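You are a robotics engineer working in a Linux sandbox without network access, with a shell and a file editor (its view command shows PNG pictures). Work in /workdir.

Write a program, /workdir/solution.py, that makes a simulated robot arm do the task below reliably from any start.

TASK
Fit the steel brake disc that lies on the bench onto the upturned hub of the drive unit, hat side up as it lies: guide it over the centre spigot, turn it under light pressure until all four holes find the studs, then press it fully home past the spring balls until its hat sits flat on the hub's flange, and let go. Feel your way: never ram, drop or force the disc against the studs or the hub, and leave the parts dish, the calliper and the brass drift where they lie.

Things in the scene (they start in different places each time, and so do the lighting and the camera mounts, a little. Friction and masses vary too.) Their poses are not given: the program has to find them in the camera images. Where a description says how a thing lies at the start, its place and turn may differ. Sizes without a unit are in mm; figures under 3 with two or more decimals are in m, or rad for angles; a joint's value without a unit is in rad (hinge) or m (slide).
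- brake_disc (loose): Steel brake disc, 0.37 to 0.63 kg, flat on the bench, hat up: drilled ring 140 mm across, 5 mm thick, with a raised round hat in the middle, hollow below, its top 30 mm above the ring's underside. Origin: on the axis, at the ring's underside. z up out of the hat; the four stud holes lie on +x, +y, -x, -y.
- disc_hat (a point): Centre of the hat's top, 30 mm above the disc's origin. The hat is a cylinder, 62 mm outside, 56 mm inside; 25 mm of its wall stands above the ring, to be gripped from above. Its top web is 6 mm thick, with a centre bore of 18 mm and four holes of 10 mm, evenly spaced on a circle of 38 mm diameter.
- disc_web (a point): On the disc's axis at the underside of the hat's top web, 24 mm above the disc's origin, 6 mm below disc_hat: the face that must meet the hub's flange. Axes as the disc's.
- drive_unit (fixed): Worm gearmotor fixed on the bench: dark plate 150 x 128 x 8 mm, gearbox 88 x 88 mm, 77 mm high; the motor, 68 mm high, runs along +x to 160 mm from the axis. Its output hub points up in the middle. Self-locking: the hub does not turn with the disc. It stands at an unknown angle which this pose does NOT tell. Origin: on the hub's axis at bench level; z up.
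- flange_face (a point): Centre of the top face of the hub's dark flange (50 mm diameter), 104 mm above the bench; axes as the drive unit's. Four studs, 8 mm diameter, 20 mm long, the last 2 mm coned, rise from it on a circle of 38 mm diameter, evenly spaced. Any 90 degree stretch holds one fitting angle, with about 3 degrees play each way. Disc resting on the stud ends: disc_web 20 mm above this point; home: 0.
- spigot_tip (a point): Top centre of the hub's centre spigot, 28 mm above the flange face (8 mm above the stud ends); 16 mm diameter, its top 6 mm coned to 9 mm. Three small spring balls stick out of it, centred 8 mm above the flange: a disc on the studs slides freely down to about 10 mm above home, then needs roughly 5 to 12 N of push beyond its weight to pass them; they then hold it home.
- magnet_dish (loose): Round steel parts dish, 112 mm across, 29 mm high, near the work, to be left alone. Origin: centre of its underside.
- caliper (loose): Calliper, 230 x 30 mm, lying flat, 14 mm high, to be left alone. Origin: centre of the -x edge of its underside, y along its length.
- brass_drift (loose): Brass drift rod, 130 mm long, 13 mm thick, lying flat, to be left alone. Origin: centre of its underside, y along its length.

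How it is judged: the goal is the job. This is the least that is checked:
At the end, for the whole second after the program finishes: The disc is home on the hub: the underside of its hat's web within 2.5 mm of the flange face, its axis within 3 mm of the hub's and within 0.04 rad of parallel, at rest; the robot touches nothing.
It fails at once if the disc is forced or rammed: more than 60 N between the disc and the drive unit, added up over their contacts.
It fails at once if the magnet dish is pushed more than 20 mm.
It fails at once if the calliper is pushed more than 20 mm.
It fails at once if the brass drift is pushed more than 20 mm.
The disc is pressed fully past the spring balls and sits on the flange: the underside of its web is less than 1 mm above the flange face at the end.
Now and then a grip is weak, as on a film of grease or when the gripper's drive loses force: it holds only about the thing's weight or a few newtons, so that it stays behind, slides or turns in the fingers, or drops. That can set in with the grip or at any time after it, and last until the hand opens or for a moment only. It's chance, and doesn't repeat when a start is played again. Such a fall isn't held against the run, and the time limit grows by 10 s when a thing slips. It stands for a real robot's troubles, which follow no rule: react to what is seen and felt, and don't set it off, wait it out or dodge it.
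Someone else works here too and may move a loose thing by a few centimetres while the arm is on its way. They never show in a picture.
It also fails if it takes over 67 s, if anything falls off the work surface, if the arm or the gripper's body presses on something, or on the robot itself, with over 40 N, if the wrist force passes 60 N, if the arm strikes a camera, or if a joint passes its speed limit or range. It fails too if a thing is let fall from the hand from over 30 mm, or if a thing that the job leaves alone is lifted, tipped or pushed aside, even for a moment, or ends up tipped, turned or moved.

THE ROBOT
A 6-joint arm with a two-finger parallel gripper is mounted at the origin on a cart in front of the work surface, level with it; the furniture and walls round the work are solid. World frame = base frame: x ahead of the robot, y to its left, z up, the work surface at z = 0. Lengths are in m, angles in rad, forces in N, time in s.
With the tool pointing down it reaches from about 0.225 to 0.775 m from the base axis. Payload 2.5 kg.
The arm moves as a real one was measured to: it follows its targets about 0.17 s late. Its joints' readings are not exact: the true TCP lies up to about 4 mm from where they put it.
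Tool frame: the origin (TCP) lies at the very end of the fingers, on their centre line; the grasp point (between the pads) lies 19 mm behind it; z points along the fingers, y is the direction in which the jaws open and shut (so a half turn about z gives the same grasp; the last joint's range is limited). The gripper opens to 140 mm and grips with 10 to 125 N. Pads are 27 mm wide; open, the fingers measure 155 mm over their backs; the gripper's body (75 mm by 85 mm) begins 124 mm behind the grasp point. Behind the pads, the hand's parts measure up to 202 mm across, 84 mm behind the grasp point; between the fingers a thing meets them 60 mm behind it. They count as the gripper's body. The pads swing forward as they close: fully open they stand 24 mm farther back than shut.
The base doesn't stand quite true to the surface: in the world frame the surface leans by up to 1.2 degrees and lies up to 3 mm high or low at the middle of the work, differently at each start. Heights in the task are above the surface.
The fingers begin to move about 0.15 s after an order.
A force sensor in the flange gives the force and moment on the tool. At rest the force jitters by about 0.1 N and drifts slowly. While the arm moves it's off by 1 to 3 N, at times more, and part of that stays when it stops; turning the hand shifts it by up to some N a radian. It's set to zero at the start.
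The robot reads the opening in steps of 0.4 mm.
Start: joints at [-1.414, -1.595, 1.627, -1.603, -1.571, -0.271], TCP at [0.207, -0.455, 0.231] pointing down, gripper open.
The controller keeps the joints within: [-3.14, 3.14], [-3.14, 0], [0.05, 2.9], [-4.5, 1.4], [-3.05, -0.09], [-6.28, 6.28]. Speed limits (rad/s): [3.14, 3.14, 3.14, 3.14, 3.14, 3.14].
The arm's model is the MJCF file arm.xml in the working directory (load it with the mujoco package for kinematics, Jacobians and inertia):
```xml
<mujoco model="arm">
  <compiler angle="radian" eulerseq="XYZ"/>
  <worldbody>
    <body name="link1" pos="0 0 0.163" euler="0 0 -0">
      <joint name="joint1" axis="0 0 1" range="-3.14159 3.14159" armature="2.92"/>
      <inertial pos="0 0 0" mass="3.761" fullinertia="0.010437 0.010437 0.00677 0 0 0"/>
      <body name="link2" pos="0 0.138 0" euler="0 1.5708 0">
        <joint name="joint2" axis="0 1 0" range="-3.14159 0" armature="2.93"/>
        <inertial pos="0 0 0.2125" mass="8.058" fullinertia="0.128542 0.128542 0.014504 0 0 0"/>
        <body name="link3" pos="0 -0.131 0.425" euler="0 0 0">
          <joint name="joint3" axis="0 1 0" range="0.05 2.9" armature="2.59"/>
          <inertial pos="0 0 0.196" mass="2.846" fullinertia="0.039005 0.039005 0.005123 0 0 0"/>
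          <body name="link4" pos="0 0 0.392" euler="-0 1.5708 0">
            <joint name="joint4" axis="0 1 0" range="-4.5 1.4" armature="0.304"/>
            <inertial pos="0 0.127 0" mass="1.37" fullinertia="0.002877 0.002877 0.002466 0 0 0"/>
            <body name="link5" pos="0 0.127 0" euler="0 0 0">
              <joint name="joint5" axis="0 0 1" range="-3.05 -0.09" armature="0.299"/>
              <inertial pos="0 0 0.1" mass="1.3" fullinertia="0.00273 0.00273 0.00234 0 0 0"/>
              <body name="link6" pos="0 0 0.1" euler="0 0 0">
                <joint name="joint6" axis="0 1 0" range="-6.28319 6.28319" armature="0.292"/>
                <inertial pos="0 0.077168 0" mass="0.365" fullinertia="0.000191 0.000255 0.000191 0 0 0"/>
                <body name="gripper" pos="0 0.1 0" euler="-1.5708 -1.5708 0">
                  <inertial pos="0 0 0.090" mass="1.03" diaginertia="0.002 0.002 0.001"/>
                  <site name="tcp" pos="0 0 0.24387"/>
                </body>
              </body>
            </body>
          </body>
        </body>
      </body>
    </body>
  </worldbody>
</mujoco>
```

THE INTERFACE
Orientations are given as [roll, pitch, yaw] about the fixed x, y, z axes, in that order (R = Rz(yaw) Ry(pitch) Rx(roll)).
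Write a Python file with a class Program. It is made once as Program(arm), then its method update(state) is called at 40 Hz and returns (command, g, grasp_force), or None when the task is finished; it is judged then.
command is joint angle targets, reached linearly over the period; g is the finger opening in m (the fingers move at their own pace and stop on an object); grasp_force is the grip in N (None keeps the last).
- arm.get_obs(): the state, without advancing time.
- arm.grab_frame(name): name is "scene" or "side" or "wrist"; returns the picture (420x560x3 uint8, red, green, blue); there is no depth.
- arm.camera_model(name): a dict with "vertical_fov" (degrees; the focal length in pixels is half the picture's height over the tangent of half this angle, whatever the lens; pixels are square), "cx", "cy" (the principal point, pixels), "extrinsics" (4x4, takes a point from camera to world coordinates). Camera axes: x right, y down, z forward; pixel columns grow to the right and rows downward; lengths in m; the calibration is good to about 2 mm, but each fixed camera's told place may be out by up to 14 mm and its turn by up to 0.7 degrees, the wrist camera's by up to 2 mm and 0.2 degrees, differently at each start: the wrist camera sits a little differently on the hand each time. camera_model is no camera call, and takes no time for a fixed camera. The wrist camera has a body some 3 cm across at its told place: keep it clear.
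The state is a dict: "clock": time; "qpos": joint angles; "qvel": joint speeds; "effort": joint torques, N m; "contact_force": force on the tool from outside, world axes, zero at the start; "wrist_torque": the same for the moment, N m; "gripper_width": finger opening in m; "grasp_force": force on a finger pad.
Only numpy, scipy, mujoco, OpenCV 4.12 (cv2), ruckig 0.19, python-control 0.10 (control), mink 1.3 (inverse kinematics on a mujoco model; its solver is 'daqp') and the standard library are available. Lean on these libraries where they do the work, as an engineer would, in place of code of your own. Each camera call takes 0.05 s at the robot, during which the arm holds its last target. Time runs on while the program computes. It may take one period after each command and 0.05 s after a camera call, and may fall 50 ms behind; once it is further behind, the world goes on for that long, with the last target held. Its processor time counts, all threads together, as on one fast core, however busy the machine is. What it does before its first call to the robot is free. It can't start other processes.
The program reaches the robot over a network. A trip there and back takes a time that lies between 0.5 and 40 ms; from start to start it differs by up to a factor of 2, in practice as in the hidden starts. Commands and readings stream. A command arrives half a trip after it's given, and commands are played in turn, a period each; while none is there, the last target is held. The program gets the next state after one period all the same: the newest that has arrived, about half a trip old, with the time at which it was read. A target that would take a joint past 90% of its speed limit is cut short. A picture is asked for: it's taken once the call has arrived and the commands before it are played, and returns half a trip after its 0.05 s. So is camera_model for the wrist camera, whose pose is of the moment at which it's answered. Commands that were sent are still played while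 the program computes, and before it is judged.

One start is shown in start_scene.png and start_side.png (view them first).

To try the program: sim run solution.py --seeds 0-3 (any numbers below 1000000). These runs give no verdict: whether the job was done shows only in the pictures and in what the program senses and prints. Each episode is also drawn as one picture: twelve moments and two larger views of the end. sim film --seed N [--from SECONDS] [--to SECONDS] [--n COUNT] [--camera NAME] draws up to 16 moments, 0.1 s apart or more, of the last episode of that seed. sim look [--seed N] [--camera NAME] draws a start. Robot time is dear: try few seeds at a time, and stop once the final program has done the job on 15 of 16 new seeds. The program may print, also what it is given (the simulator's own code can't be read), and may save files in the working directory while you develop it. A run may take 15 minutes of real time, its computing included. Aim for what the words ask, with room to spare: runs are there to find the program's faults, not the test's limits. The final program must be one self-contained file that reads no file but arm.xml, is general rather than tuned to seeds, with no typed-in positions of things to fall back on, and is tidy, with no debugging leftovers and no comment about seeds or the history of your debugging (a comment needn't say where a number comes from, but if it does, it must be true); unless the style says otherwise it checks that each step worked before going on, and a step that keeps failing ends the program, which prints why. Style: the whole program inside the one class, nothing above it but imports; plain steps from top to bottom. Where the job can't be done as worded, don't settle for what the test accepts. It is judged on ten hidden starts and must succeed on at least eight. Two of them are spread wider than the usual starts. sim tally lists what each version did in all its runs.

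```bash
cd /workdir; ls -la; cat arm.xml | head -5; sim --help; nproc; python -V
```

View /workdir/start_scene.png

View /workdir/start_side.png

```text
total 744
drwxr-xr-x  3 agent agent   4096 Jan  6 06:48 .
drwxr-xr-x 23 root  root    4096 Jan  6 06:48 ..
-rw-r--r--  1 agent agent   1910 Jan  1  1970 arm.xml
drwxr-xr-x  2 agent agent   4096 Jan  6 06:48 pics
-rw-r--r--  1 agent agent 365133 Jan  1  1970 start_scene.png
-rw-r--r--  1 agent agent 373229 Jan  1  1970 start_side.png
<mujoco model="arm">
  <compiler angle="radian" eulerseq="XYZ"/>
  <worldbody>
    <body name="link1" pos="0 0 0.163" euler="0 0 -0">
      <joint name="joint1" axis="0 0 1" range="-3.14159 3.14159" armature="2.92"/>
usage: sim [-h] {run,look,film,tally} ...

positional arguments:
  {run,look,film,tally}

options:
  -h, --help            show this help message and exit
4
Python 3.13.15
```

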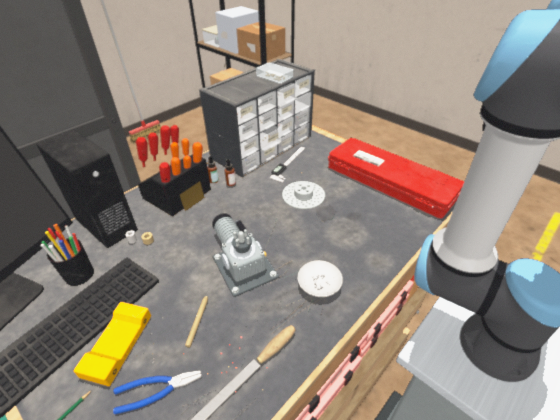

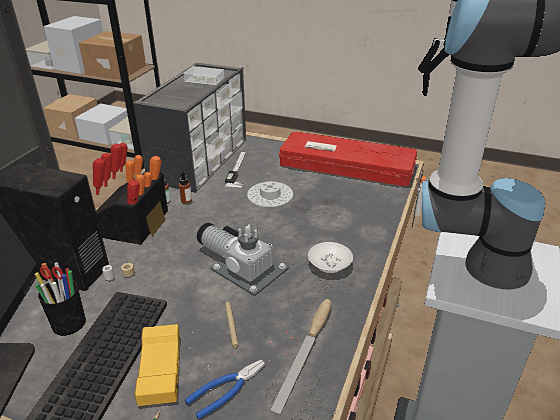

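```bash
cd /workdir; for c in run look film tally; do sim $c --help; done; ls pics; for s in 1 2 3 4 5 6; do sim look --seed $s; done; sim look --seed 1 --camera wrist; ls pics
```

```text
usage: sim run [-h] [--seeds SEEDS] [--film] program

positional arguments:
  program

options:
  -h, --help     show this help message and exit
  --seeds SEEDS
  --film
usage: sim look [-h] [--seed SEED] [--camera CAMERA]

options:
  -h, --help       show this help message and exit
  --seed SEED
  --camera CAMERA
usage: sim film [-h] [--seed SEED] [--from START] [--to STOP] [--n N]
                [--camera CAMERA]

options:
  -h, --help       show this help message and exit
  --seed SEED
  --from START
  --to STOP
  --n N
  --camera CAMERA
usage: sim tally [-h] [program]

positional arguments:
  program

options:
  -h, --help  show this help message and exit
picture: /workdir/pics/look_1.png
picture: /workdir/pics/look_2.png
picture: /workdir/pics/look_3.png
picture: /workdir/pics/look_4.png
picture: /workdir/pics/look_5.png
picture: /workdir/pics/look_6.png
picture: /workdir/pics/look_7.png
look_1.png
look_2.png
look_3.png
look_4.png
look_5.png
look_6.png
look_7.png
```

```bash
cd /workdir; python -c "
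import cv2,numpy as np
I=[cv2.imread(f'pics/look_{i}.png') for i in range(1,8)]
print([i.shape for i in I])
cv2.imwrite('m.png',np.vstack([np.hstack(I[:3]),np.hstack(I[3:6])]))"
```

View /workdir/m.png

View /workdir/pics/look_7.png

```text
[(420, 560, 3), (420, 560, 3), (420, 560, 3), (420, 560, 3), (420, 560, 3), (420, 560, 3), (420, 560, 3)]
```

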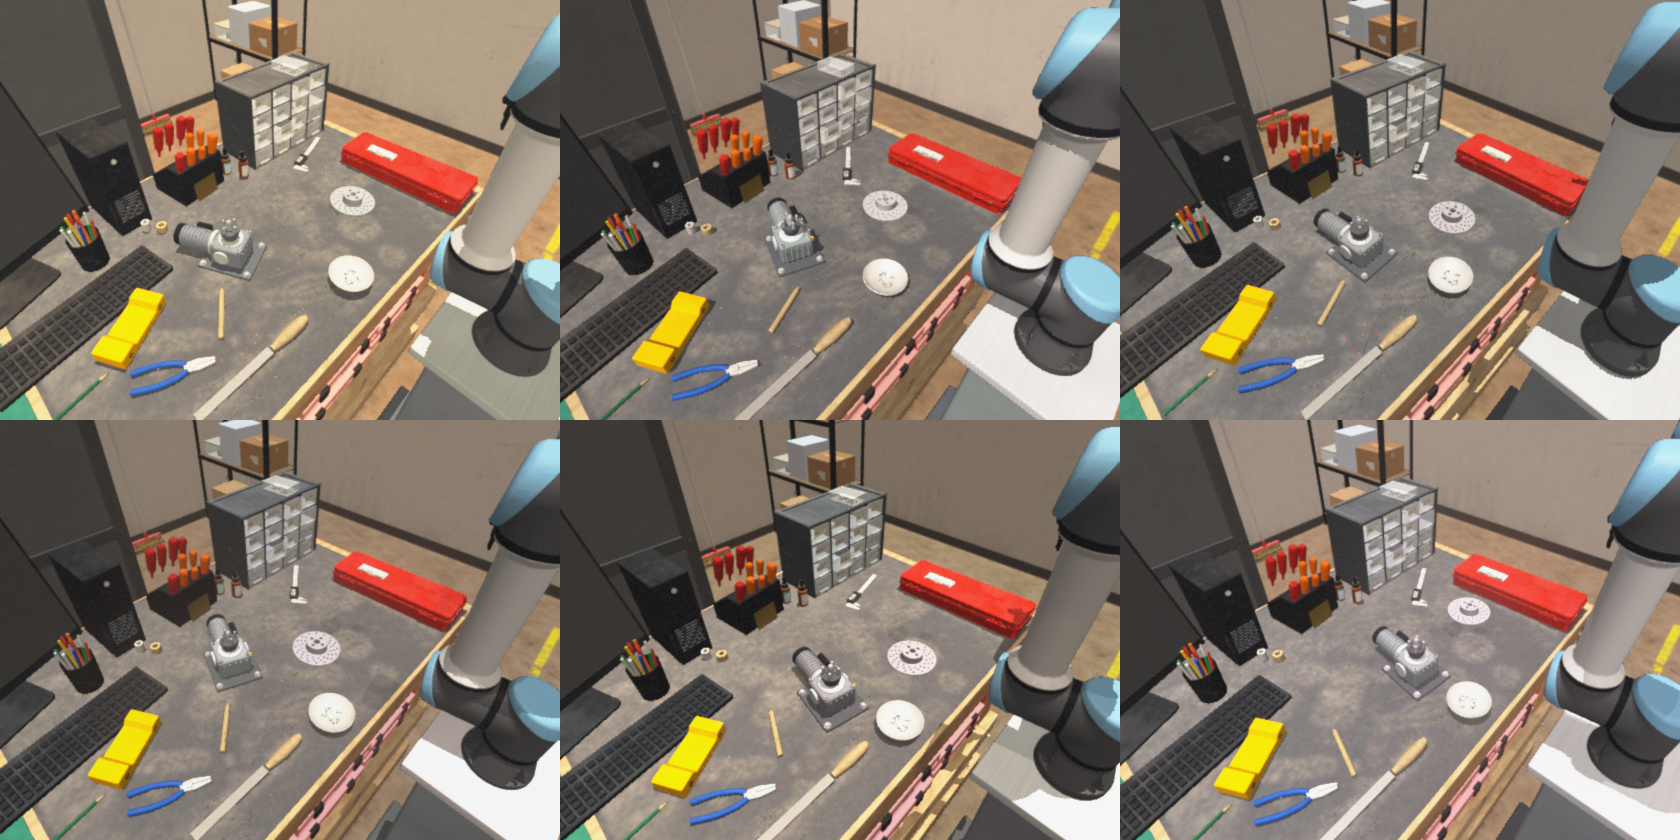

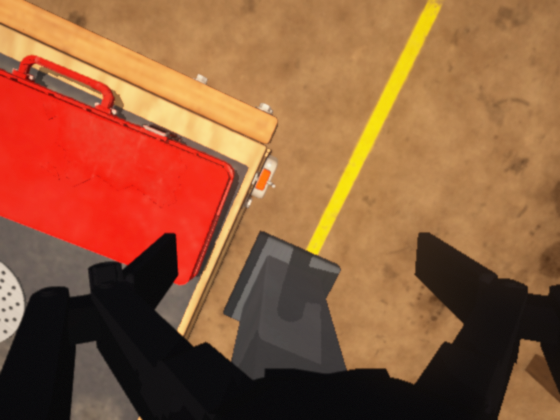

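```bash
cd /workdir; mkdir -p d; cat > probe0.py <<'E'
import numpy as np, mujoco, cv2, pickle
class Program:
    def __init__(s,arm):
        s.arm=arm
        np.set_printoptions(precision=4,suppress=True)
        m=mujoco.MjModel.from_xml_path('arm.xml');d=mujoco.MjData(m)
        o=arm.get_obs();print(o)
        d.qpos[:]=o['qpos'];mujoco.mj_forward(m,d)
        T=np.eye(4);T[:3,:3]=d.site_xmat[0].reshape(3,3);T[:3,3]=d.site_xpos[0];print(T)
        for n in ['scene','side','wrist']:
            c=arm.camera_model(n);print(n,c)
        print(np.linalg.inv(T)@np.array(c['extrinsics']))
    def update(s,st): return None
E
sim run probe0.py --seeds 1-2
```

```text
seed 1: ran (1.32 s)
  peaks (forces smoothed over 0.04 s; joint_speed as a share of its limit): {'wrist_N': 0.02, 'joint_speed': 0.0}
  printed:
    {'clock': 0.0, 'qpos': array([-1.4143, -1.5945,  1.6272, -1.6035, -1.5708, -0.2713]), 'qvel': array([-0.0009,  0.0001, -0.0024,  0.0003,  0.0024,  0.0023]), 'effort': array([  0.3727, -22.5275, -23.7128,  -2.6637,   0.0456,   0.0131]), 'contact_force': array([0., 0., 0.]), 'wrist_torque': array([0.0061, 0.0041, 0.0023]), 'grasp_force': 0.0, 'gripper_width': 0.13982699999999998}
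    [[ 0.4149 -0.9099 -0.      0.2074]
     [-0.9099 -0.4149  0.     -0.4549]
     [-0.      0.     -1.      0.2312]
     [ 0.      0.      0.      1.    ]]
    scene {'vertical_fov': 60.05760586778951, 'cx': 282.7531559198387, 'cy': 208.787878501626, 'extrinsics': array([[-0.7156, -0.4774,  0.51  ,  0.095 ],
           [-0.6985,  0.4836, -0.5274,  0.6268],
           [ 0.0051, -0.7336, -0.6795,  0.7546],
           [ 0.    ,  0.    ,  0.    ,  1.    ]])}
    side {'vertical_fov': 44.58834452271879, 'cx': 272.41320914490643, 'cy': 209.5105508582885, 'extrinsics': array([[-0.9341, -0.2096,  0.2889,  0.1633],
           [-0.3567,  0.5189, -0.7769,  1.1208],
           [ 0.013 , -0.8288, -0.5595,  0.8456],
           [ 0.    ,  0.    ,  0.    ,  1.    ]])}
    wrist {'vertical_fov': 61.09260000216581, 'cx': 274.65875201871137, 'cy': 209.73089585101033, 'extrinsics': array([[-0.9101, -0.406 , -0.0834,  0.2478],
           [-0.4145,  0.8912,  0.1841, -0.5091],
           [-0.0004,  0.2021, -0.9794,  0.4547],
           [ 0.    ,  0.    ,  0.    ,  1.    ]])}
    [[-0.0004 -0.9794 -0.202   0.066 ]
     [ 1.     -0.0003 -0.0005 -0.0143]
     [ 0.0005 -0.202   0.9794 -0.2235]
     [ 0.      0.      0.      1.    ]]
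seed 2: ran (1.33 s)
  peaks (forces smoothed over 0.04 s; joint_speed as a share of its limit): {'wrist_N': 0.02, 'joint_speed': 0.0}
  printed:
    {'clock': 0.0, 'qpos': array([-1.4143, -1.5945,  1.6272, -1.6035, -1.5708, -0.2713]), 'qvel': array([-0.0009, -0.0011,  0.002 ,  0.001 ,  0.002 , -0.0021]), 'effort': array([ -0.3221, -22.0352, -23.7513,  -2.6883,  -0.0109,  -0.0102]), 'contact_force': array([0., 0., 0.]), 'wrist_torque': array([-0.0001,  0.0009,  0.0007]), 'grasp_force': 0.0, 'gripper_width': 0.13982699999999998}
    [[ 0.4149 -0.9099 -0.      0.2074]
     [-0.9099 -0.4149  0.     -0.4549]
     [-0.      0.     -1.      0.2312]
     [ 0.      0.      0.      1.    ]]
    scene {'vertical_fov': 60.05760586778951, 'cx': 282.7531559198387, 'cy': 208.787878501626, 'extrinsics': array([[-0.7261, -0.4612,  0.5099,  0.053 ],
           [-0.6874,  0.5035, -0.5234,  0.601 ],
           [-0.0153, -0.7306, -0.6827,  0.7578],
           [ 0.    ,  0.    ,  0.    ,  1.    ]])}
    side {'vertical_fov': 44.58834452271879, 'cx': 272.41320914490643, 'cy': 209.5105508582885, 'extrinsics': array([[-0.9246, -0.1868,  0.332 ,  0.1537],
           [-0.3793,  0.5328, -0.7565,  1.108 ],
           [-0.0356, -0.8254, -0.5635,  0.8487],
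           [ 0.    ,  0.    ,  0.    ,  1.    ]])}
    wrist {'vertical_fov': 61.09260000216581, 'cx': 274.65875201871137, 'cy': 209.73089585101033, 'extrinsics': array([[-0.9101, -0.406 , -0.0834,  0.2478],
           [-0.4145,  0.8912,  0.1841, -0.5091],
           [-0.0004,  0.2021, -0.9794,  0.4547],
           [ 0.    ,  0.    ,  0.    ,  1.    ]])}
    [[-0.0004 -0.9794 -0.202   0.066 ]
     [ 1.     -0.0003 -0.0005 -0.0143]
     [ 0.0005 -0.202   0.9794 -0.2235]
     [ 0.      0.      0.      1.    ]]
2 run
```

```bash
cd /workdir; cat > bp.py <<'E'
import numpy as np
f=210/np.tan(np.radians(60.0576/2))
E1=np.array([[-0.7156, -0.4774,  0.51  ,  0.095 ],[-0.6985,  0.4836, -0.5274,  0.6268],[ 0.0051, -0.7336, -0.6795,  0.7546]])
E2=np.array([[-0.7261, -0.4612,  0.5099,  0.053 ],[-0.6874,  0.5035, -0.5234,  0.601 ],[-0.0153, -0.7306, -0.6827,  0.7578]])
def bp(E,u,v,z):
    d=E[:,:3]@[(u-282.75)/f,(v-208.8)/f,1];return (E[:,3]+d*(z-E[2,3])/d[2]).round(3)
print('disc',bp(E1,352,201,.005),bp(E2,325,206,.005))
print('hub',bp(E1,230,231,.104),bp(E2,235,223,.104))
print('dish',bp(E1,351,274,.029),bp(E2,326,277,.029))
print('cabinet top',bp(E1,250,98,.25),bp(E1,329,65,.25),'bottom',bp(E1,256,168,0),bp(E1,326,127,0))
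print('toolbox',bp(E1,341,165,0),bp(E1,460,211,0))
print('driver',bp(E1,188,202,0),bp(E1,222,181,0),'speaker',bp(E1,125,234,0), 'bottle',bp(E1,244,178,0))
E
python bp.py
```

```text
disc [ 0.529 -0.132  0.005] [ 0.529 -0.072  0.005]
hub [0.62  0.271 0.104] [0.594 0.22  0.104]
dish [0.355 0.115 0.029] [0.352 0.148 0.029]
cabinet top [ 0.891 -0.05   0.25 ] [ 0.885 -0.422  0.25 ] bottom [ 0.873 -0.043  0.   ] [ 0.877 -0.43   0.   ]
toolbox [ 0.674 -0.265  0.   ] [ 0.27  -0.331  0.   ]
driver [0.893 0.226 0.   ] [0.9   0.086 0.   ] speaker [0.906 0.431 0.   ] bottle [0.861 0.024 0.   ]
```

```bash
cd /workdir; cat > probe1.py <<'E'
import numpy as np, mujoco, cv2, pickle, mink, time
from scipy.spatial.transform import Rotation as Rot
class Program:
    def __init__(s,arm):
        s.arm=arm
        np.set_printoptions(precision=4,suppress=True)
        s.m=mujoco.MjModel.from_xml_path('arm.xml');s.d=mujoco.MjData(s.m)
        s.cfg=mink.Configuration(s.m); s.task=mink.FrameTask('tcp','site',1.,1.)
        s.st=arm.get_obs(); s.q=s.st['qpos'].copy(); s.p,s.R=s.fk(s.q); s.g=.14; s.F=60
        s.gen=s.run(); s.log=[]; s.shots=[]
    def fk(s,q):
        s.d.qpos[:]=q;mujoco.mj_kinematics(s.m,s.d);return s.d.site_xpos[0].copy(),s.d.site_xmat[0].reshape(3,3).copy()
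    def set(s,p,R):
        s.p,s.R=np.array(p),R
        s.task.set_target(mink.SE3.from_rotation_and_translation(mink.SO3.from_matrix(R),s.p))
        s.cfg.update(s.q)
        for _ in range(3): s.cfg.integrate_inplace(mink.solve_ik(s.cfg,[s.task],1.,'daqp',1e-9),1.)
        s.q=s.cfg.q.copy()
    def move(s,p,R,T):
        p0,R0=s.p,s.R; rv=Rot.from_matrix(R@R0.T).as_rotvec(); n=int(T*40)
        for i in range(1,n+1):
            u=i/n;u=u**3*(10-15*u+6*u*u)
            s.set(p0+u*(np.array(p)-p0),Rot.from_rotvec(rv*u).as_matrix()@R0); yield
    def wait(s,T):
        for _ in range(int(T*40)): yield
    def down(s,yaw): return Rot.from_euler('xyz',[np.pi,0,yaw]).as_matrix()
    def shot(s,tag,cam='wrist'):
        im=s.arm.grab_frame(cam);c=s.arm.camera_model(cam);o=s.arm.get_obs()
        s.shots.append(dict(tag=tag,cam=cam,im=im,c=c,o=o,fk=s.fk(o['qpos'])))
    def run(s):
        s.shot('scene','scene');s.shot('side','side')
        yield from s.move([.45,.03,.36],s.down(0),2.);yield from s.wait(.5);s.shot('over')
        for tag,p in [('hub1',[.52,.24,.22]),('hub2',[.54,.24,.16]),('hub3',[.59,.24,.16]),('mid',[.5,.05,.2]),('disc1',[.46,-.1,.15]),('disc2',[.47,-.1,.08]),('disc3',[.53,-.1,.08])]:
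            yield from s.move(p,s.down(0),1.);yield from s.wait(.5);s.shot(tag)
        pickle.dump((s.shots,s.log),open(f'd/p1_{time.time():.0f}_{s.shots[0]["c"]["extrinsics"][0][3]:.3f}.pk','wb'))
    def update(s,st):
        s.st=st
        try: next(s.gen)
        except StopIteration: return None
        s.log.append((st,s.q.copy()))
        return s.q,s.g,s.F
E
sim run probe1.py --seeds 1-2; ls d pics
```

```text
seed 1: ran (15.24 s)
  peaks (forces smoothed over 0.04 s; joint_speed as a share of its limit): {'wrist_N': 1.78, 'joint_speed': 0.4}
seed 2: ran (15.41 s)
  peaks (forces smoothed over 0.04 s; joint_speed as a share of its limit): {'wrist_N': 1.78, 'joint_speed': 0.4}; upsets: ['brake_disc was moved 19 mm at 10.1 s']
seed 1 drawn, picture: /workdir/pics/film_4_1.png
seed 2 drawn, picture: /workdir/pics/film_4_2.png
2 run
d:
p1_1799218256_0.053.pk
p1_1799218258_0.095.pk

pics:
film_4_1.png
film_4_2.png
look_1.png
look_2.png
look_3.png
look_4.png
look_5.png
look_6.png
look_7.png
```

```bash
cd /workdir; cat > v1.py <<'E'
import pickle,glob,cv2,numpy as np
np.set_printoptions(precision=4,suppress=True,linewidth=150)
for k,f in enumerate(sorted(glob.glob('d/p1*'))):
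    S,L=pickle.load(open(f,'rb'))
    I=[s['im'][...,::-1] for s in S[1:]]
    cv2.imwrite(f'm{k}.png',np.vstack([np.hstack(I[i:i+3]) for i in (0,3,6)]))
    for s in S[2:]:
        T=np.eye(4);T[:3,3],T[:3,:3]=s['fk']
        print(s['tag'],s['o']['clock'],s['fk'][0],(np.linalg.inv(T)@s['c']['extrinsics'])[:3,3],s['o']['contact_force'],s['o']['wrist_torque'])
E
python v1.py
```

View /workdir/m0.png

View /workdir/m1.png

```text
over 2.7667 [0.45 0.03 0.36] [ 0.066  -0.0143 -0.2235] [-0.2262  0.7988  0.1362] [-0.0062  0.0126 -0.0065]
hub1 4.3833 [0.52 0.24 0.22] [ 0.066  -0.0143 -0.2235] [0.2985 0.7476 0.5629] [-0.0292  0.0013 -0.0015]
hub2 6.0083 [0.54 0.24 0.16] [ 0.066  -0.0143 -0.2235] [-0.3981  1.1168  0.6313] [-0.0295  0.0034 -0.0031]
hub3 7.625 [0.59 0.24 0.16] [ 0.066  -0.0143 -0.2235] [-0.9338  1.5009 -0.1402] [-0.0272 -0.0028 -0.0056]
mid 9.2417 [0.5  0.05 0.2 ] [ 0.066  -0.0143 -0.2235] [ 0.3166  1.3029 -0.3184] [-0.0124  0.0071  0.0103]
disc1 10.8583 [ 0.46 -0.1   0.15] [ 0.066  -0.0143 -0.2235] [-0.1811  1.482   0.1728] [-0.0129  0.0076 -0.0025]
disc2 12.475 [ 0.47 -0.1   0.08] [ 0.066  -0.0143 -0.2235] [-0.1293  1.0911  0.1165] [-0.0194  0.0096  0.0022]
disc3 14.0917 [ 0.53 -0.1   0.08] [ 0.066  -0.0143 -0.2235] [-0.0879  0.9961 -0.2101] [-0.0158  0.0119 -0.0032]
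over 2.7333 [0.45 0.03 0.36] [ 0.066  -0.0143 -0.2235] [ 0.8805  3.7495 -0.3919] [0.0114 0.002  0.0694]
hub1 4.3333 [0.52 0.24 0.22] [ 0.066  -0.0143 -0.2235] [ 1.3158  3.6563 -0.0451] [0.01   0.0088 0.0569]
hub2 5.9333 [0.54 0.24 0.16] [ 0.066  -0.0143 -0.2235] [1.1941 3.2655 0.2336] [-0.0023 -0.012   0.0529]
hub3 7.5333 [0.59 0.24 0.16] [ 0.066  -0.0143 -0.2235] [ 1.128   3.3911 -0.4795] [-0.0008 -0.0121  0.0556]
mid 9.1333 [0.5  0.05 0.2 ] [ 0.066  -0.0143 -0.2235] [ 1.2777  3.9464 -0.1293] [0.0021 0.0029 0.0681]
disc1 10.7333 [ 0.46 -0.1   0.15] [ 0.066  -0.0143 -0.2235] [1.6203 3.8216 0.2544] [ 0.0129 -0.0061  0.0759]
disc2 12.3333 [ 0.47 -0.1   0.08] [ 0.066  -0.0143 -0.2235] [1.3966 3.0314 0.3583] [ 0.0109 -0.006   0.0584]
disc3 13.9333 [ 0.53 -0.1   0.08] [ 0.066  -0.0143 -0.2235] [1.2646 3.8762 0.2021] [0.0116 0.0042 0.0718]
```

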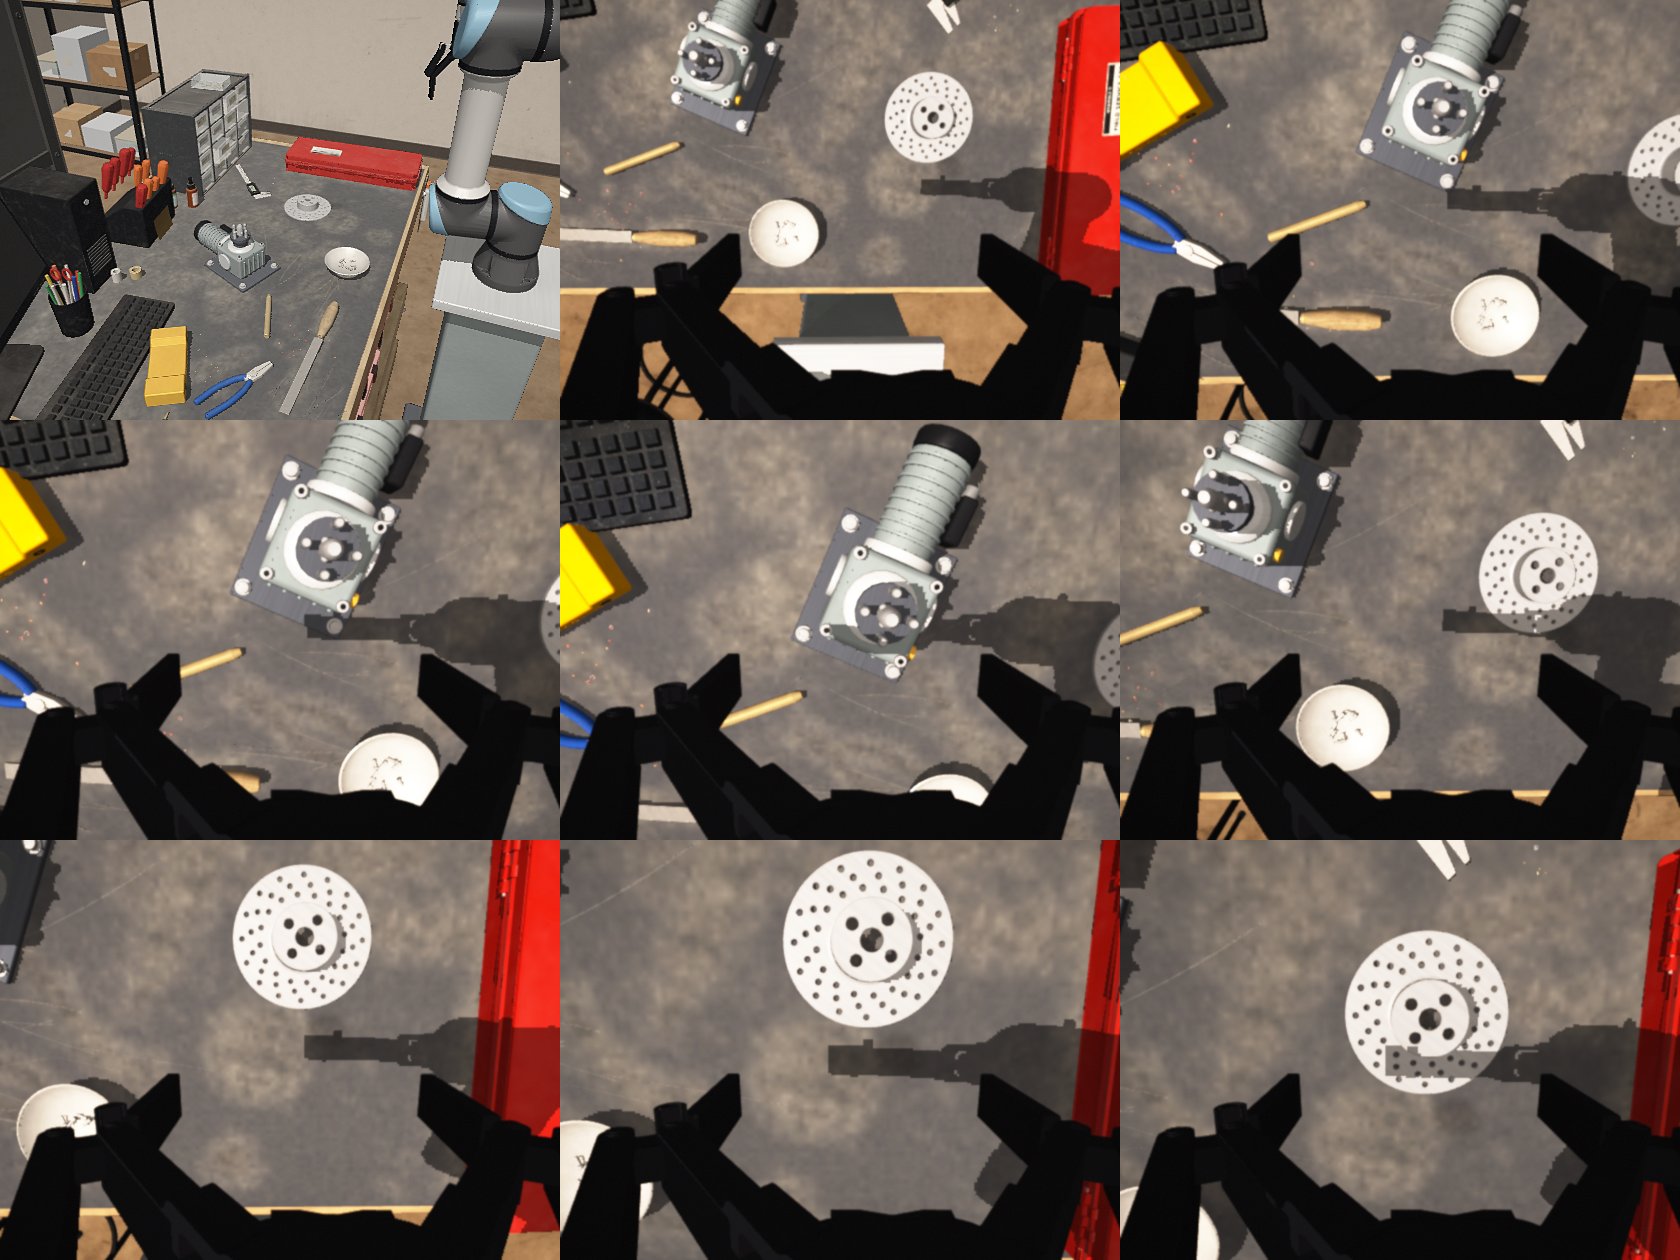

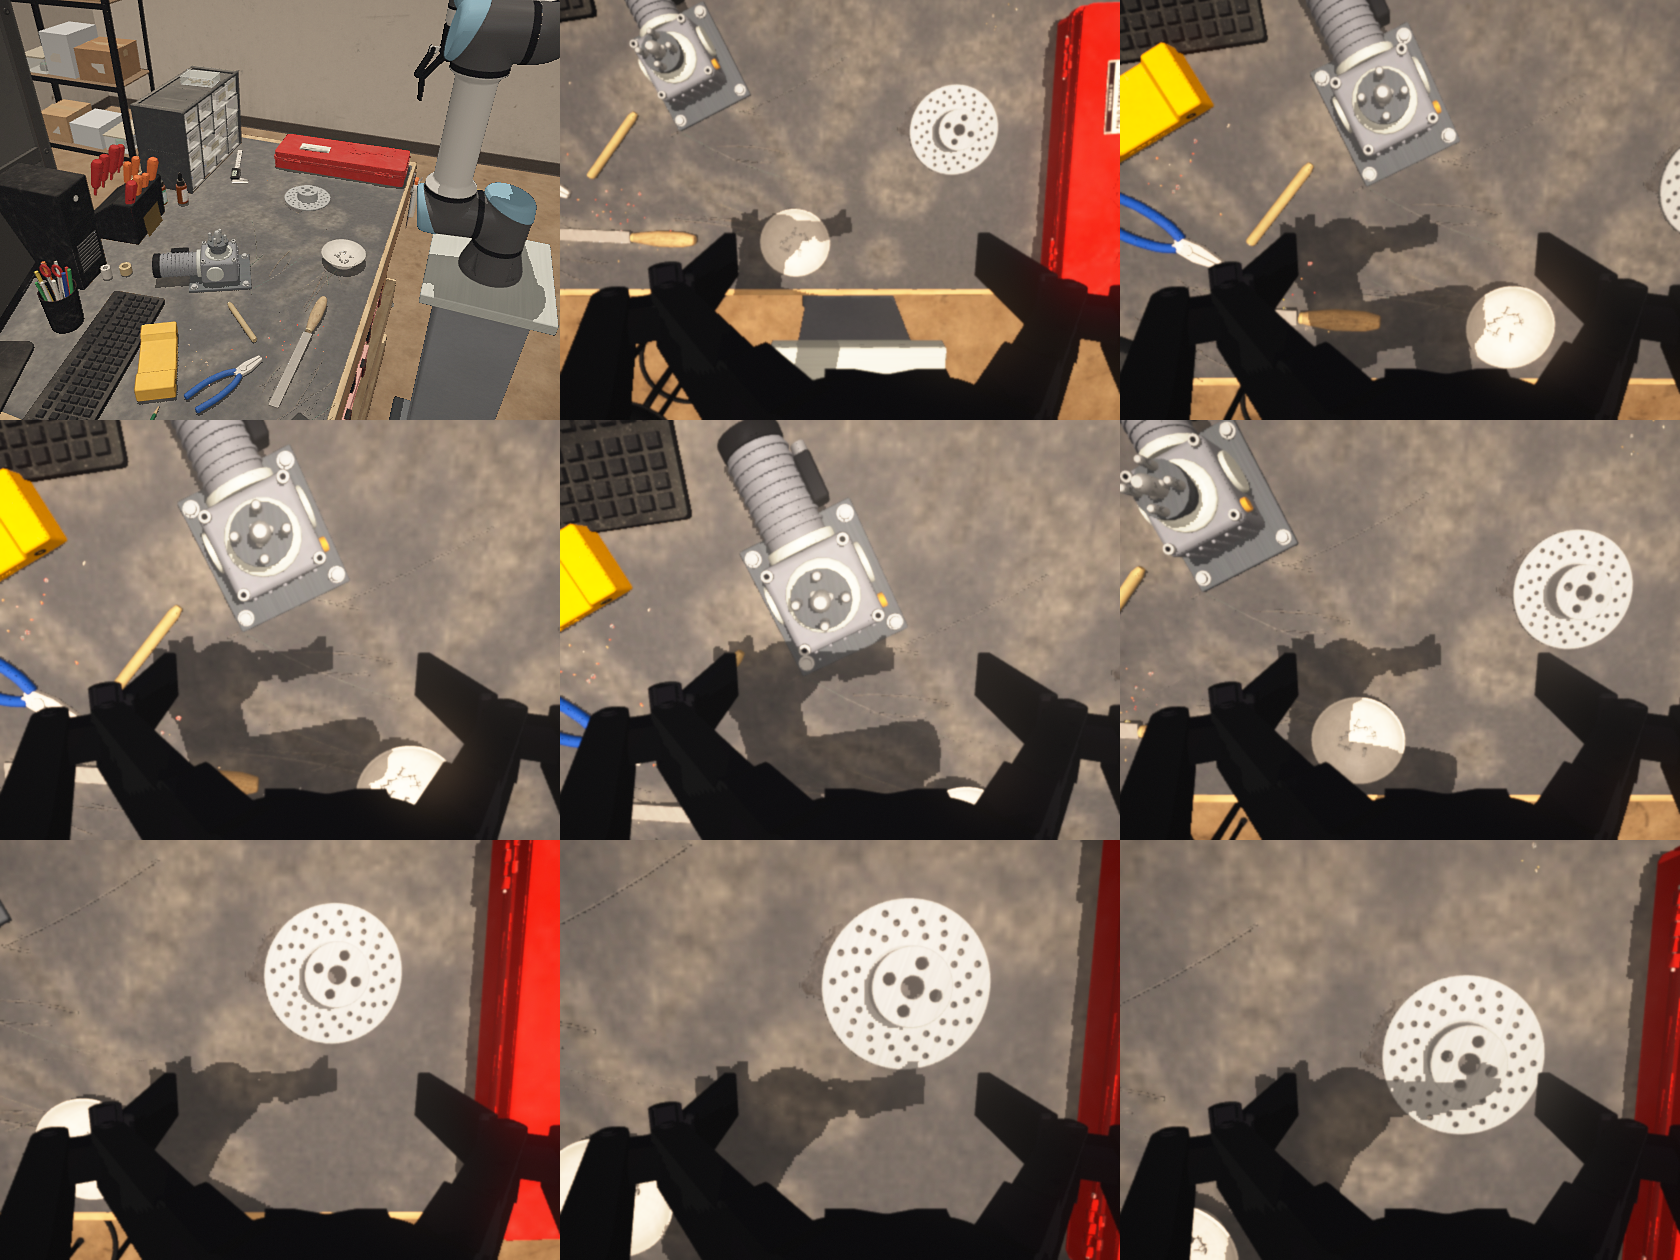

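```bash
cd /workdir; cat > v2.py <<'E'
import pickle,glob,cv2,numpy as np
C=[[(142,62),(320,106),(331,128),(328,198),(312,100),(310,178)],[(98,48),(263,93),(260,112),(261,181),(352,146),(350,222)]]
rows=[]
for k,f in enumerate(sorted(glob.glob('d/p1*'))):
    S,L=pickle.load(open(f,'rb'))
    r=[cv2.resize(cv2.getRectSubPix(S[i]['im'][...,::-1].copy(),(100,100),c),None,fx=5,fy=5,interpolation=cv2.INTER_CUBIC) for i,c in zip([2,3,4,5,8,9],C[k])]
    rows+=[np.hstack(r[:3]),np.hstack(r[3:])]
cv2.imwrite('m.png',np.vstack(rows))
E
python v2.py
```

View /workdir/m.png

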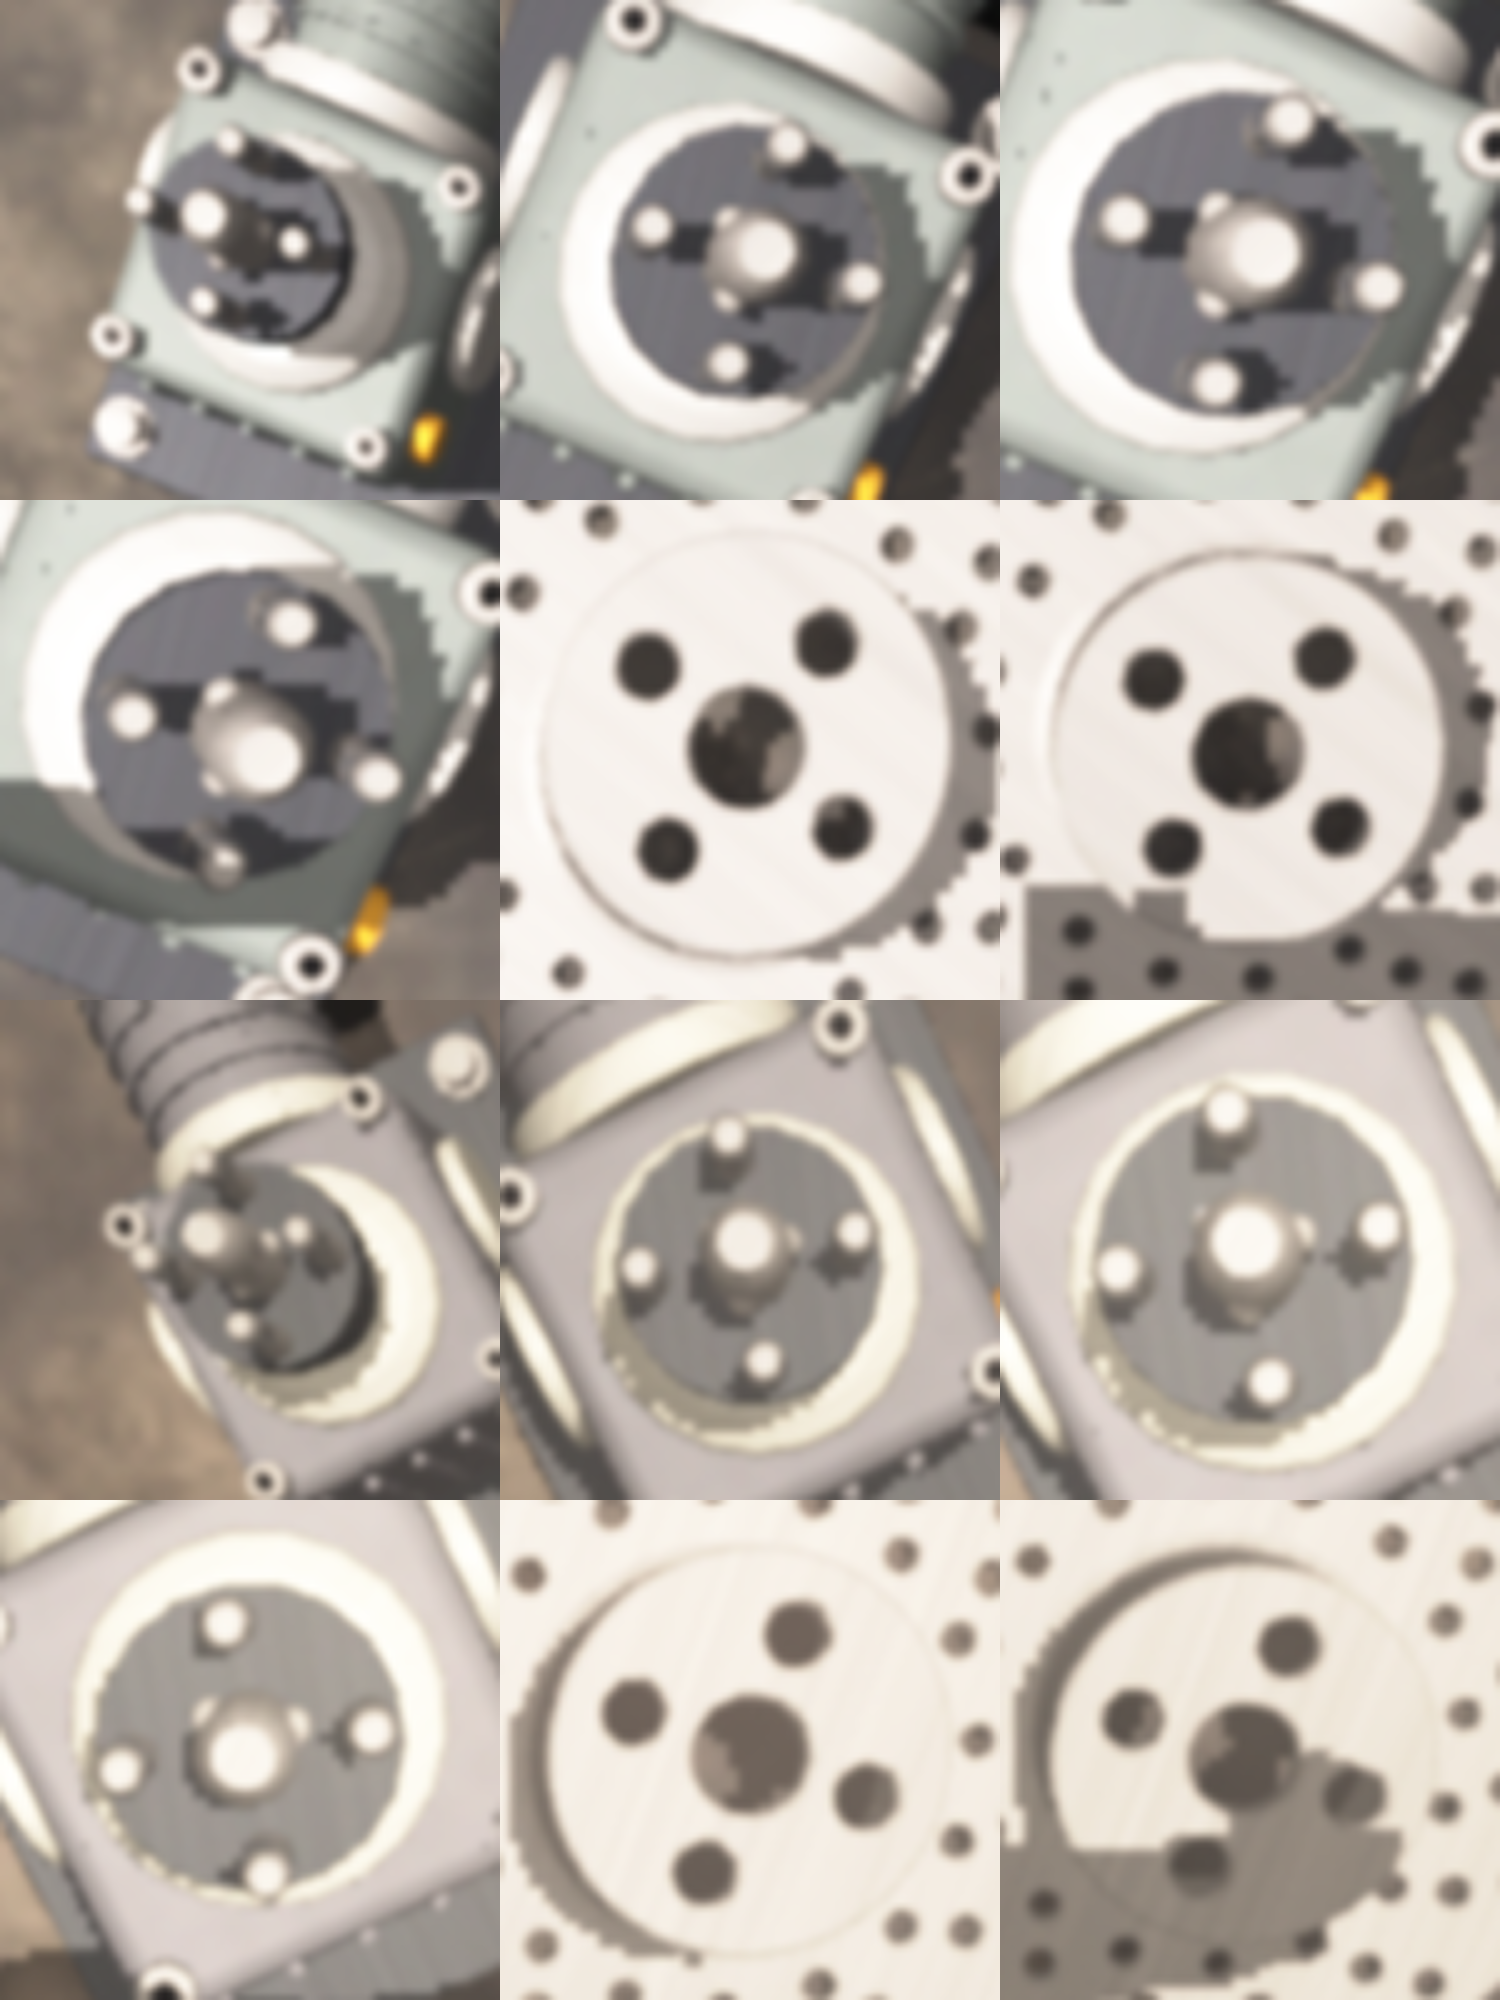

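```bash
cd /workdir; cat > v3.py <<'E'
import pickle,glob,cv2,numpy as np,time
np.set_printoptions(precision=4,suppress=True,linewidth=150)
def Kof(c):
    f=210/np.tan(np.radians(c['vertical_fov']/2));return np.array([[f,0,c['cx']],[0,f,c['cy']],[0,0,1]])
def rect(L,K,E,z,o,n,res=.001):
    W=np.linalg.inv(E)[:3]
    H=K@W@np.array([[res,0,o[0]],[0,res,o[1]],[0,0,z],[0,0,1]])
    return cv2.warpPerspective(L,H,n,flags=cv2.INTER_LINEAR|cv2.WARP_INVERSE_MAP,borderMode=cv2.BORDER_REPLICATE)
def sh(A,r,a): return np.roll(A,(-round(r*np.sin(a)),-round(r*np.cos(a))),(0,1))
def spot(A,rin,rout):
    c=cv2.GaussianBlur(A,(0,0),rin)
    d=np.sort([c-sh(A,rout,a) for a in np.arange(8)*np.pi/4],0)
    return d[:4].mean(0)
def find(s,kind):
    K=Kof(s['c']);E=s['c']['extrinsics'];L=np.log(s['im'].min(2).astype('f4')+15)
    o=(.25,-.45);n=(600,950)
    if kind=='hub':
        a=spot(rect(L,K,E,.124,o,n),.8,5);b=spot(rect(L,K,E,.132,o,n),1.5,8)
    else:
        A=-rect(L,K,E,.03,o,n);a=spot(A,2,7);b=spot(A,4,11.5)
    best=np.full(a.shape,-9,'f4');ang=np.zeros(a.shape)
    for t in np.radians(np.arange(0,90,4)):
        v=[np.clip(sh(a,19,t+k*np.pi/2),-.1,.5) for k in range(4)]+[np.clip(b,-.1,.5)]
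        sc=(np.mean(v,0)+np.min(v,0))/2
        ang[sc>best]=t;best=np.maximum(best,sc)
    out=[]
    for i in range(3):
        _,m,_,l=cv2.minMaxLoc(best);out.append((round(m,2),round(o[0]+l[0]*.001,3),round(o[1]+l[1]*.001,3),round(np.degrees(ang[l[1],l[0]]))));cv2.circle(best,l,20,-9,-1)
    return out
if __name__=='__main__':
  for k,f in enumerate(sorted(glob.glob('d/p1*'))):
    S,L=pickle.load(open(f,'rb'))
    for s in S[2:]:
        for kind in ['hub','disc']: print(s['tag'],kind,find(s,kind))
    # straightness of bench edge
    for j,(r0,r1) in [(2,(280,292))]:
        g=S[j]['im'][...,0].astype(float);pts=[]
        for x in list(range(150,440,12)):
            p=g[r0:r1+2,x-2:x+3].mean(1);d=np.maximum(np.diff(p),0)**2;pts.append((x,r0+(d*np.arange(len(d))).sum()/d.sum()))
        print(np.array(pts)[:,1].round(1))
    q=np.array([l[0]['qpos'] for l in L]);c=np.array([l[1] for l in L]);t=np.array([l[0]['clock'] for l in L])
    print(np.c_[t,c[:,0],q[:,0]][30:50]);print(np.diff(t)[:130])
E
python v3.py
```

```text
over hub [(0.27, 0.61, 0.214, 76), (0.09, 0.585, 0.151, 20), (0.08, 0.627, 0.191, 80)]
over disc [(0.5, 0.543, -0.104, 52), (0.14, 0.704, 0.407, 76), (0.12, 0.539, -0.075, 52)]
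hub1 hub [(0.35, 0.61, 0.214, 76), (0.09, 0.633, 0.465, 52), (0.08, 0.658, 0.243, 68)]
hub1 disc [(0.09, 0.697, 0.469, 84), (0.08, 0.83, 0.497, 84), (0.08, 0.716, 0.45, 4)]
hub2 hub [(0.35, 0.611, 0.214, 76), (0.11, 0.621, 0.186, 56), (0.09, 0.623, 0.441, 80)]
hub2 disc [(0.13, 0.698, 0.467, 88), (0.12, 0.718, 0.413, 88), (0.11, 0.83, 0.403, 40)]
hub3 hub [(0.46, 0.612, 0.213, 76), (0.13, 0.639, 0.193, 24), (0.08, 0.617, 0.169, 24)]
hub3 disc [(0.21, 0.758, 0.474, 8), (0.16, 0.734, 0.471, 4), (0.16, 0.718, 0.45, 4)]
mid hub [(0.3, 0.611, 0.213, 76), (0.09, 0.286, 0.234, 76), (0.08, 0.593, 0.146, 24)]
mid disc [(0.5, 0.546, -0.102, 52), (0.14, 0.55, -0.068, 20), (0.1, 0.705, -0.11, 4)]
disc1 hub [(0.08, 0.527, 0.498, 88), (0.08, 0.838, 0.053, 36), (0.08, 0.25, 0.059, 88)]
disc1 disc [(0.5, 0.561, -0.115, 52), (0.2, 0.557, -0.148, 12), (0.15, 0.537, -0.115, 48)]
disc2 hub [(0.11, 0.27, -0.229, 24), (0.1, 0.424, 0.018, 72), (0.09, 0.354, -0.218, 76)]
disc2 disc [(0.5, 0.562, -0.115, 52), (0.25, 0.557, -0.146, 12), (0.16, 0.559, -0.088, 56)]
disc3 hub [(0.15, 0.616, -0.221, 4), (0.08, 0.542, -0.102, 0), (0.07, 0.617, -0.241, 0)]
disc3 disc [(0.5, 0.563, -0.114, 52), (0.15, 0.589, -0.109, 56), (0.14, 0.562, -0.088, 48)]
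[283.6 287.3 286.5 286.5 286.6 286.6 286.6 286.2 286.2 286.2 286.2 286.2 286.2 286.2 286.2 286.  285.9 285.9 285.9 285.9 285.9 285.9 285.8 285.5
 291.8]
[[ 0.9    -1.1658 -1.3118]
 [ 0.925  -1.1432 -1.2989]
 [ 0.95   -1.1193 -1.2851]
 [ 0.975  -1.0944 -1.2702]
 [ 1.     -1.0683 -1.2543]
 [ 1.025  -1.0411 -1.2373]
 [ 1.05   -1.0129 -1.2191]
 [ 1.075  -0.9838 -1.1999]
 [ 1.1    -0.9539 -1.1795]
 [ 1.125  -0.9232 -1.158 ]
 [ 1.15   -0.892  -1.1353]
 [ 1.175  -0.8603 -1.1116]
 [ 1.2    -0.8282 -1.0868]
 [ 1.225  -0.796  -1.0609]
 [ 1.25   -0.7638 -1.0341]
 [ 1.275  -0.7318 -1.0064]
 [ 1.3    -0.7    -0.9778]
 [ 1.325  -0.6687 -0.9486]
 [ 1.35   -0.638  -0.9187]
 [ 1.375  -0.608  -0.8883]]
[0.175  0.025  0.025  0.025  0.025  0.025  0.025  0.025  0.025  0.025  0.025  0.025  0.025  0.025  0.025  0.025  0.025  0.025  0.025  0.025  0.025
 0.025  0.025  0.025  0.025  0.025  0.025  0.025  0.025  0.025  0.025  0.025  0.025  0.025  0.025  0.025  0.025  0.025  0.025  0.025  0.025  0.025
 0.025  0.025  0.025  0.025  0.025  0.025  0.025  0.025  0.025  0.025  0.025  0.025  0.025  0.025  0.025  0.025  0.025  0.025  0.025  0.025  0.025
 0.025  0.025  0.025  0.025  0.025  0.025  0.025  0.025  0.025  0.025  0.025  0.025  0.025  0.025  0.025  0.025  0.025  0.025  0.025  0.025  0.025
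 0.025  0.025  0.025  0.025  0.025  0.025  0.025  0.025  0.025  0.025  0.025  0.025  0.025  0.025  0.025  0.025  0.1417 0.025  0.025  0.025  0.025
 0.025  0.025  0.025  0.025  0.025  0.025  0.025  0.025  0.025  0.025  0.025  0.025  0.025  0.025  0.025  0.025  0.025  0.025  0.025  0.025  0.025
 0.025  0.025  0.025  0.025 ]
over hub [(0.14, 0.622, 0.265, 12), (0.09, 0.605, 0.242, 8), (0.07, 0.349, -0.251, 84)]
over disc [(0.5, 0.526, -0.145, 72), (0.12, 0.534, -0.108, 4), (0.12, 0.498, -0.124, 40)]
hub1 hub [(0.24, 0.622, 0.265, 8), (0.09, 0.325, 0.402, 44), (0.07, 0.641, 0.479, 52)]
hub1 disc [(0.08, 0.711, 0.469, 8), (0.08, 0.692, 0.484, 52), (0.06, 0.507, -0.086, 76)]
hub2 hub [(0.2, 0.622, 0.265, 8), (0.07, 0.501, 0.426, 36), (0.06, 0.563, 0.276, 8)]
hub2 disc [(0.13, 0.273, 0.497, 84), (0.1, 0.3, 0.495, 0), (0.09, 0.711, 0.469, 8)]
hub3 hub [(0.21, 0.624, 0.265, 8), (0.07, 0.651, 0.42, 84), (0.06, 0.471, 0.16, 68)]
hub3 disc [(0.11, 0.325, 0.497, 84), (0.1, 0.351, 0.495, 0), (0.08, 0.305, 0.496, 0)]
mid hub [(0.37, 0.622, 0.263, 8), (0.08, 0.601, 0.28, 8), (0.08, 0.639, 0.285, 4)]
mid disc [(0.5, 0.527, -0.145, 68), (0.11, 0.5, -0.122, 36), (0.07, 0.521, -0.183, 4)]
disc1 hub [(0.09, 0.331, 0.032, 4), (0.06, 0.417, 0.053, 68), (0.06, 0.349, 0.048, 28)]
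disc1 disc [(0.5, 0.527, -0.146, 72), (0.21, 0.525, -0.109, 24), (0.15, 0.506, -0.118, 20)]
disc2 hub [(0.08, 0.369, -0.215, 20), (0.07, 0.385, -0.249, 32), (0.05, 0.412, -0.228, 36)]
disc2 disc [(0.5, 0.527, -0.146, 72), (0.21, 0.526, -0.109, 24), (0.12, 0.551, -0.131, 76)]
disc3 hub [(0.09, 0.425, -0.215, 20), (0.08, 0.335, -0.226, 88), (0.07, 0.259, -0.251, 84)]
disc3 disc [(0.34, 0.528, -0.143, 72), (0.21, 0.555, -0.131, 72), (0.07, 0.531, -0.109, 20)]
[285.5 291.7 287.2 288.1 288.3 288.3 288.4 287.8 287.8 287.8 287.9 287.9 287.9 287.8 288.1 287.9 287.9 288.4 287.9 287.9 288.1 287.9 287.8 287.5
 285.5]
[[ 0.8833 -1.1658 -1.3076]
 [ 0.9083 -1.1432 -1.2945]
 [ 0.9333 -1.1193 -1.2803]
 [ 0.9583 -1.0944 -1.265 ]
 [ 0.9833 -1.0683 -1.2487]
 [ 1.0083 -1.0411 -1.2313]
 [ 1.0333 -1.0129 -1.2128]
 [ 1.0583 -0.9838 -1.1932]
 [ 1.0833 -0.9539 -1.1724]
 [ 1.1083 -0.9232 -1.1505]
 [ 1.1333 -0.892  -1.1275]
 [ 1.1583 -0.8603 -1.1034]
 [ 1.1833 -0.8282 -1.0783]
 [ 1.2083 -0.796  -1.0521]
 [ 1.2333 -0.7638 -1.025 ]
 [ 1.2583 -0.7318 -0.997 ]
 [ 1.2833 -0.7    -0.9682]
 [ 1.3083 -0.6687 -0.9387]
 [ 1.3333 -0.638  -0.9086]
 [ 1.3583 -0.608  -0.878 ]]
[0.1583 0.025  0.025  0.025  0.025  0.025  0.025  0.025  0.025  0.025  0.025  0.025  0.025  0.025  0.025  0.025  0.025  0.025  0.025  0.025  0.025
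 0.025  0.025  0.025  0.025  0.025  0.025  0.025  0.025  0.025  0.025  0.025  0.025  0.025  0.025  0.025  0.025  0.025  0.025  0.025  0.025  0.025
 0.025  0.025  0.025  0.025  0.025  0.025  0.025  0.025  0.025  0.025  0.025  0.025  0.025  0.025  0.025  0.025  0.025  0.025  0.025  0.025  0.025
 0.025  0.025  0.025  0.025  0.025  0.025  0.025  0.025  0.025  0.025  0.025  0.025  0.025  0.025  0.025  0.025  0.025  0.025  0.025  0.025  0.025
 0.025  0.025  0.025  0.025  0.025  0.025  0.025  0.025  0.025  0.025  0.025  0.025  0.025  0.025  0.025  0.025  0.125  0.025  0.025  0.025  0.025
 0.025  0.025  0.025  0.025  0.025  0.025  0.025  0.025  0.025  0.025  0.025  0.025  0.025  0.025  0.025  0.025  0.025  0.025  0.025  0.025  0.025
 0.025  0.025  0.025  0.025 ]
```

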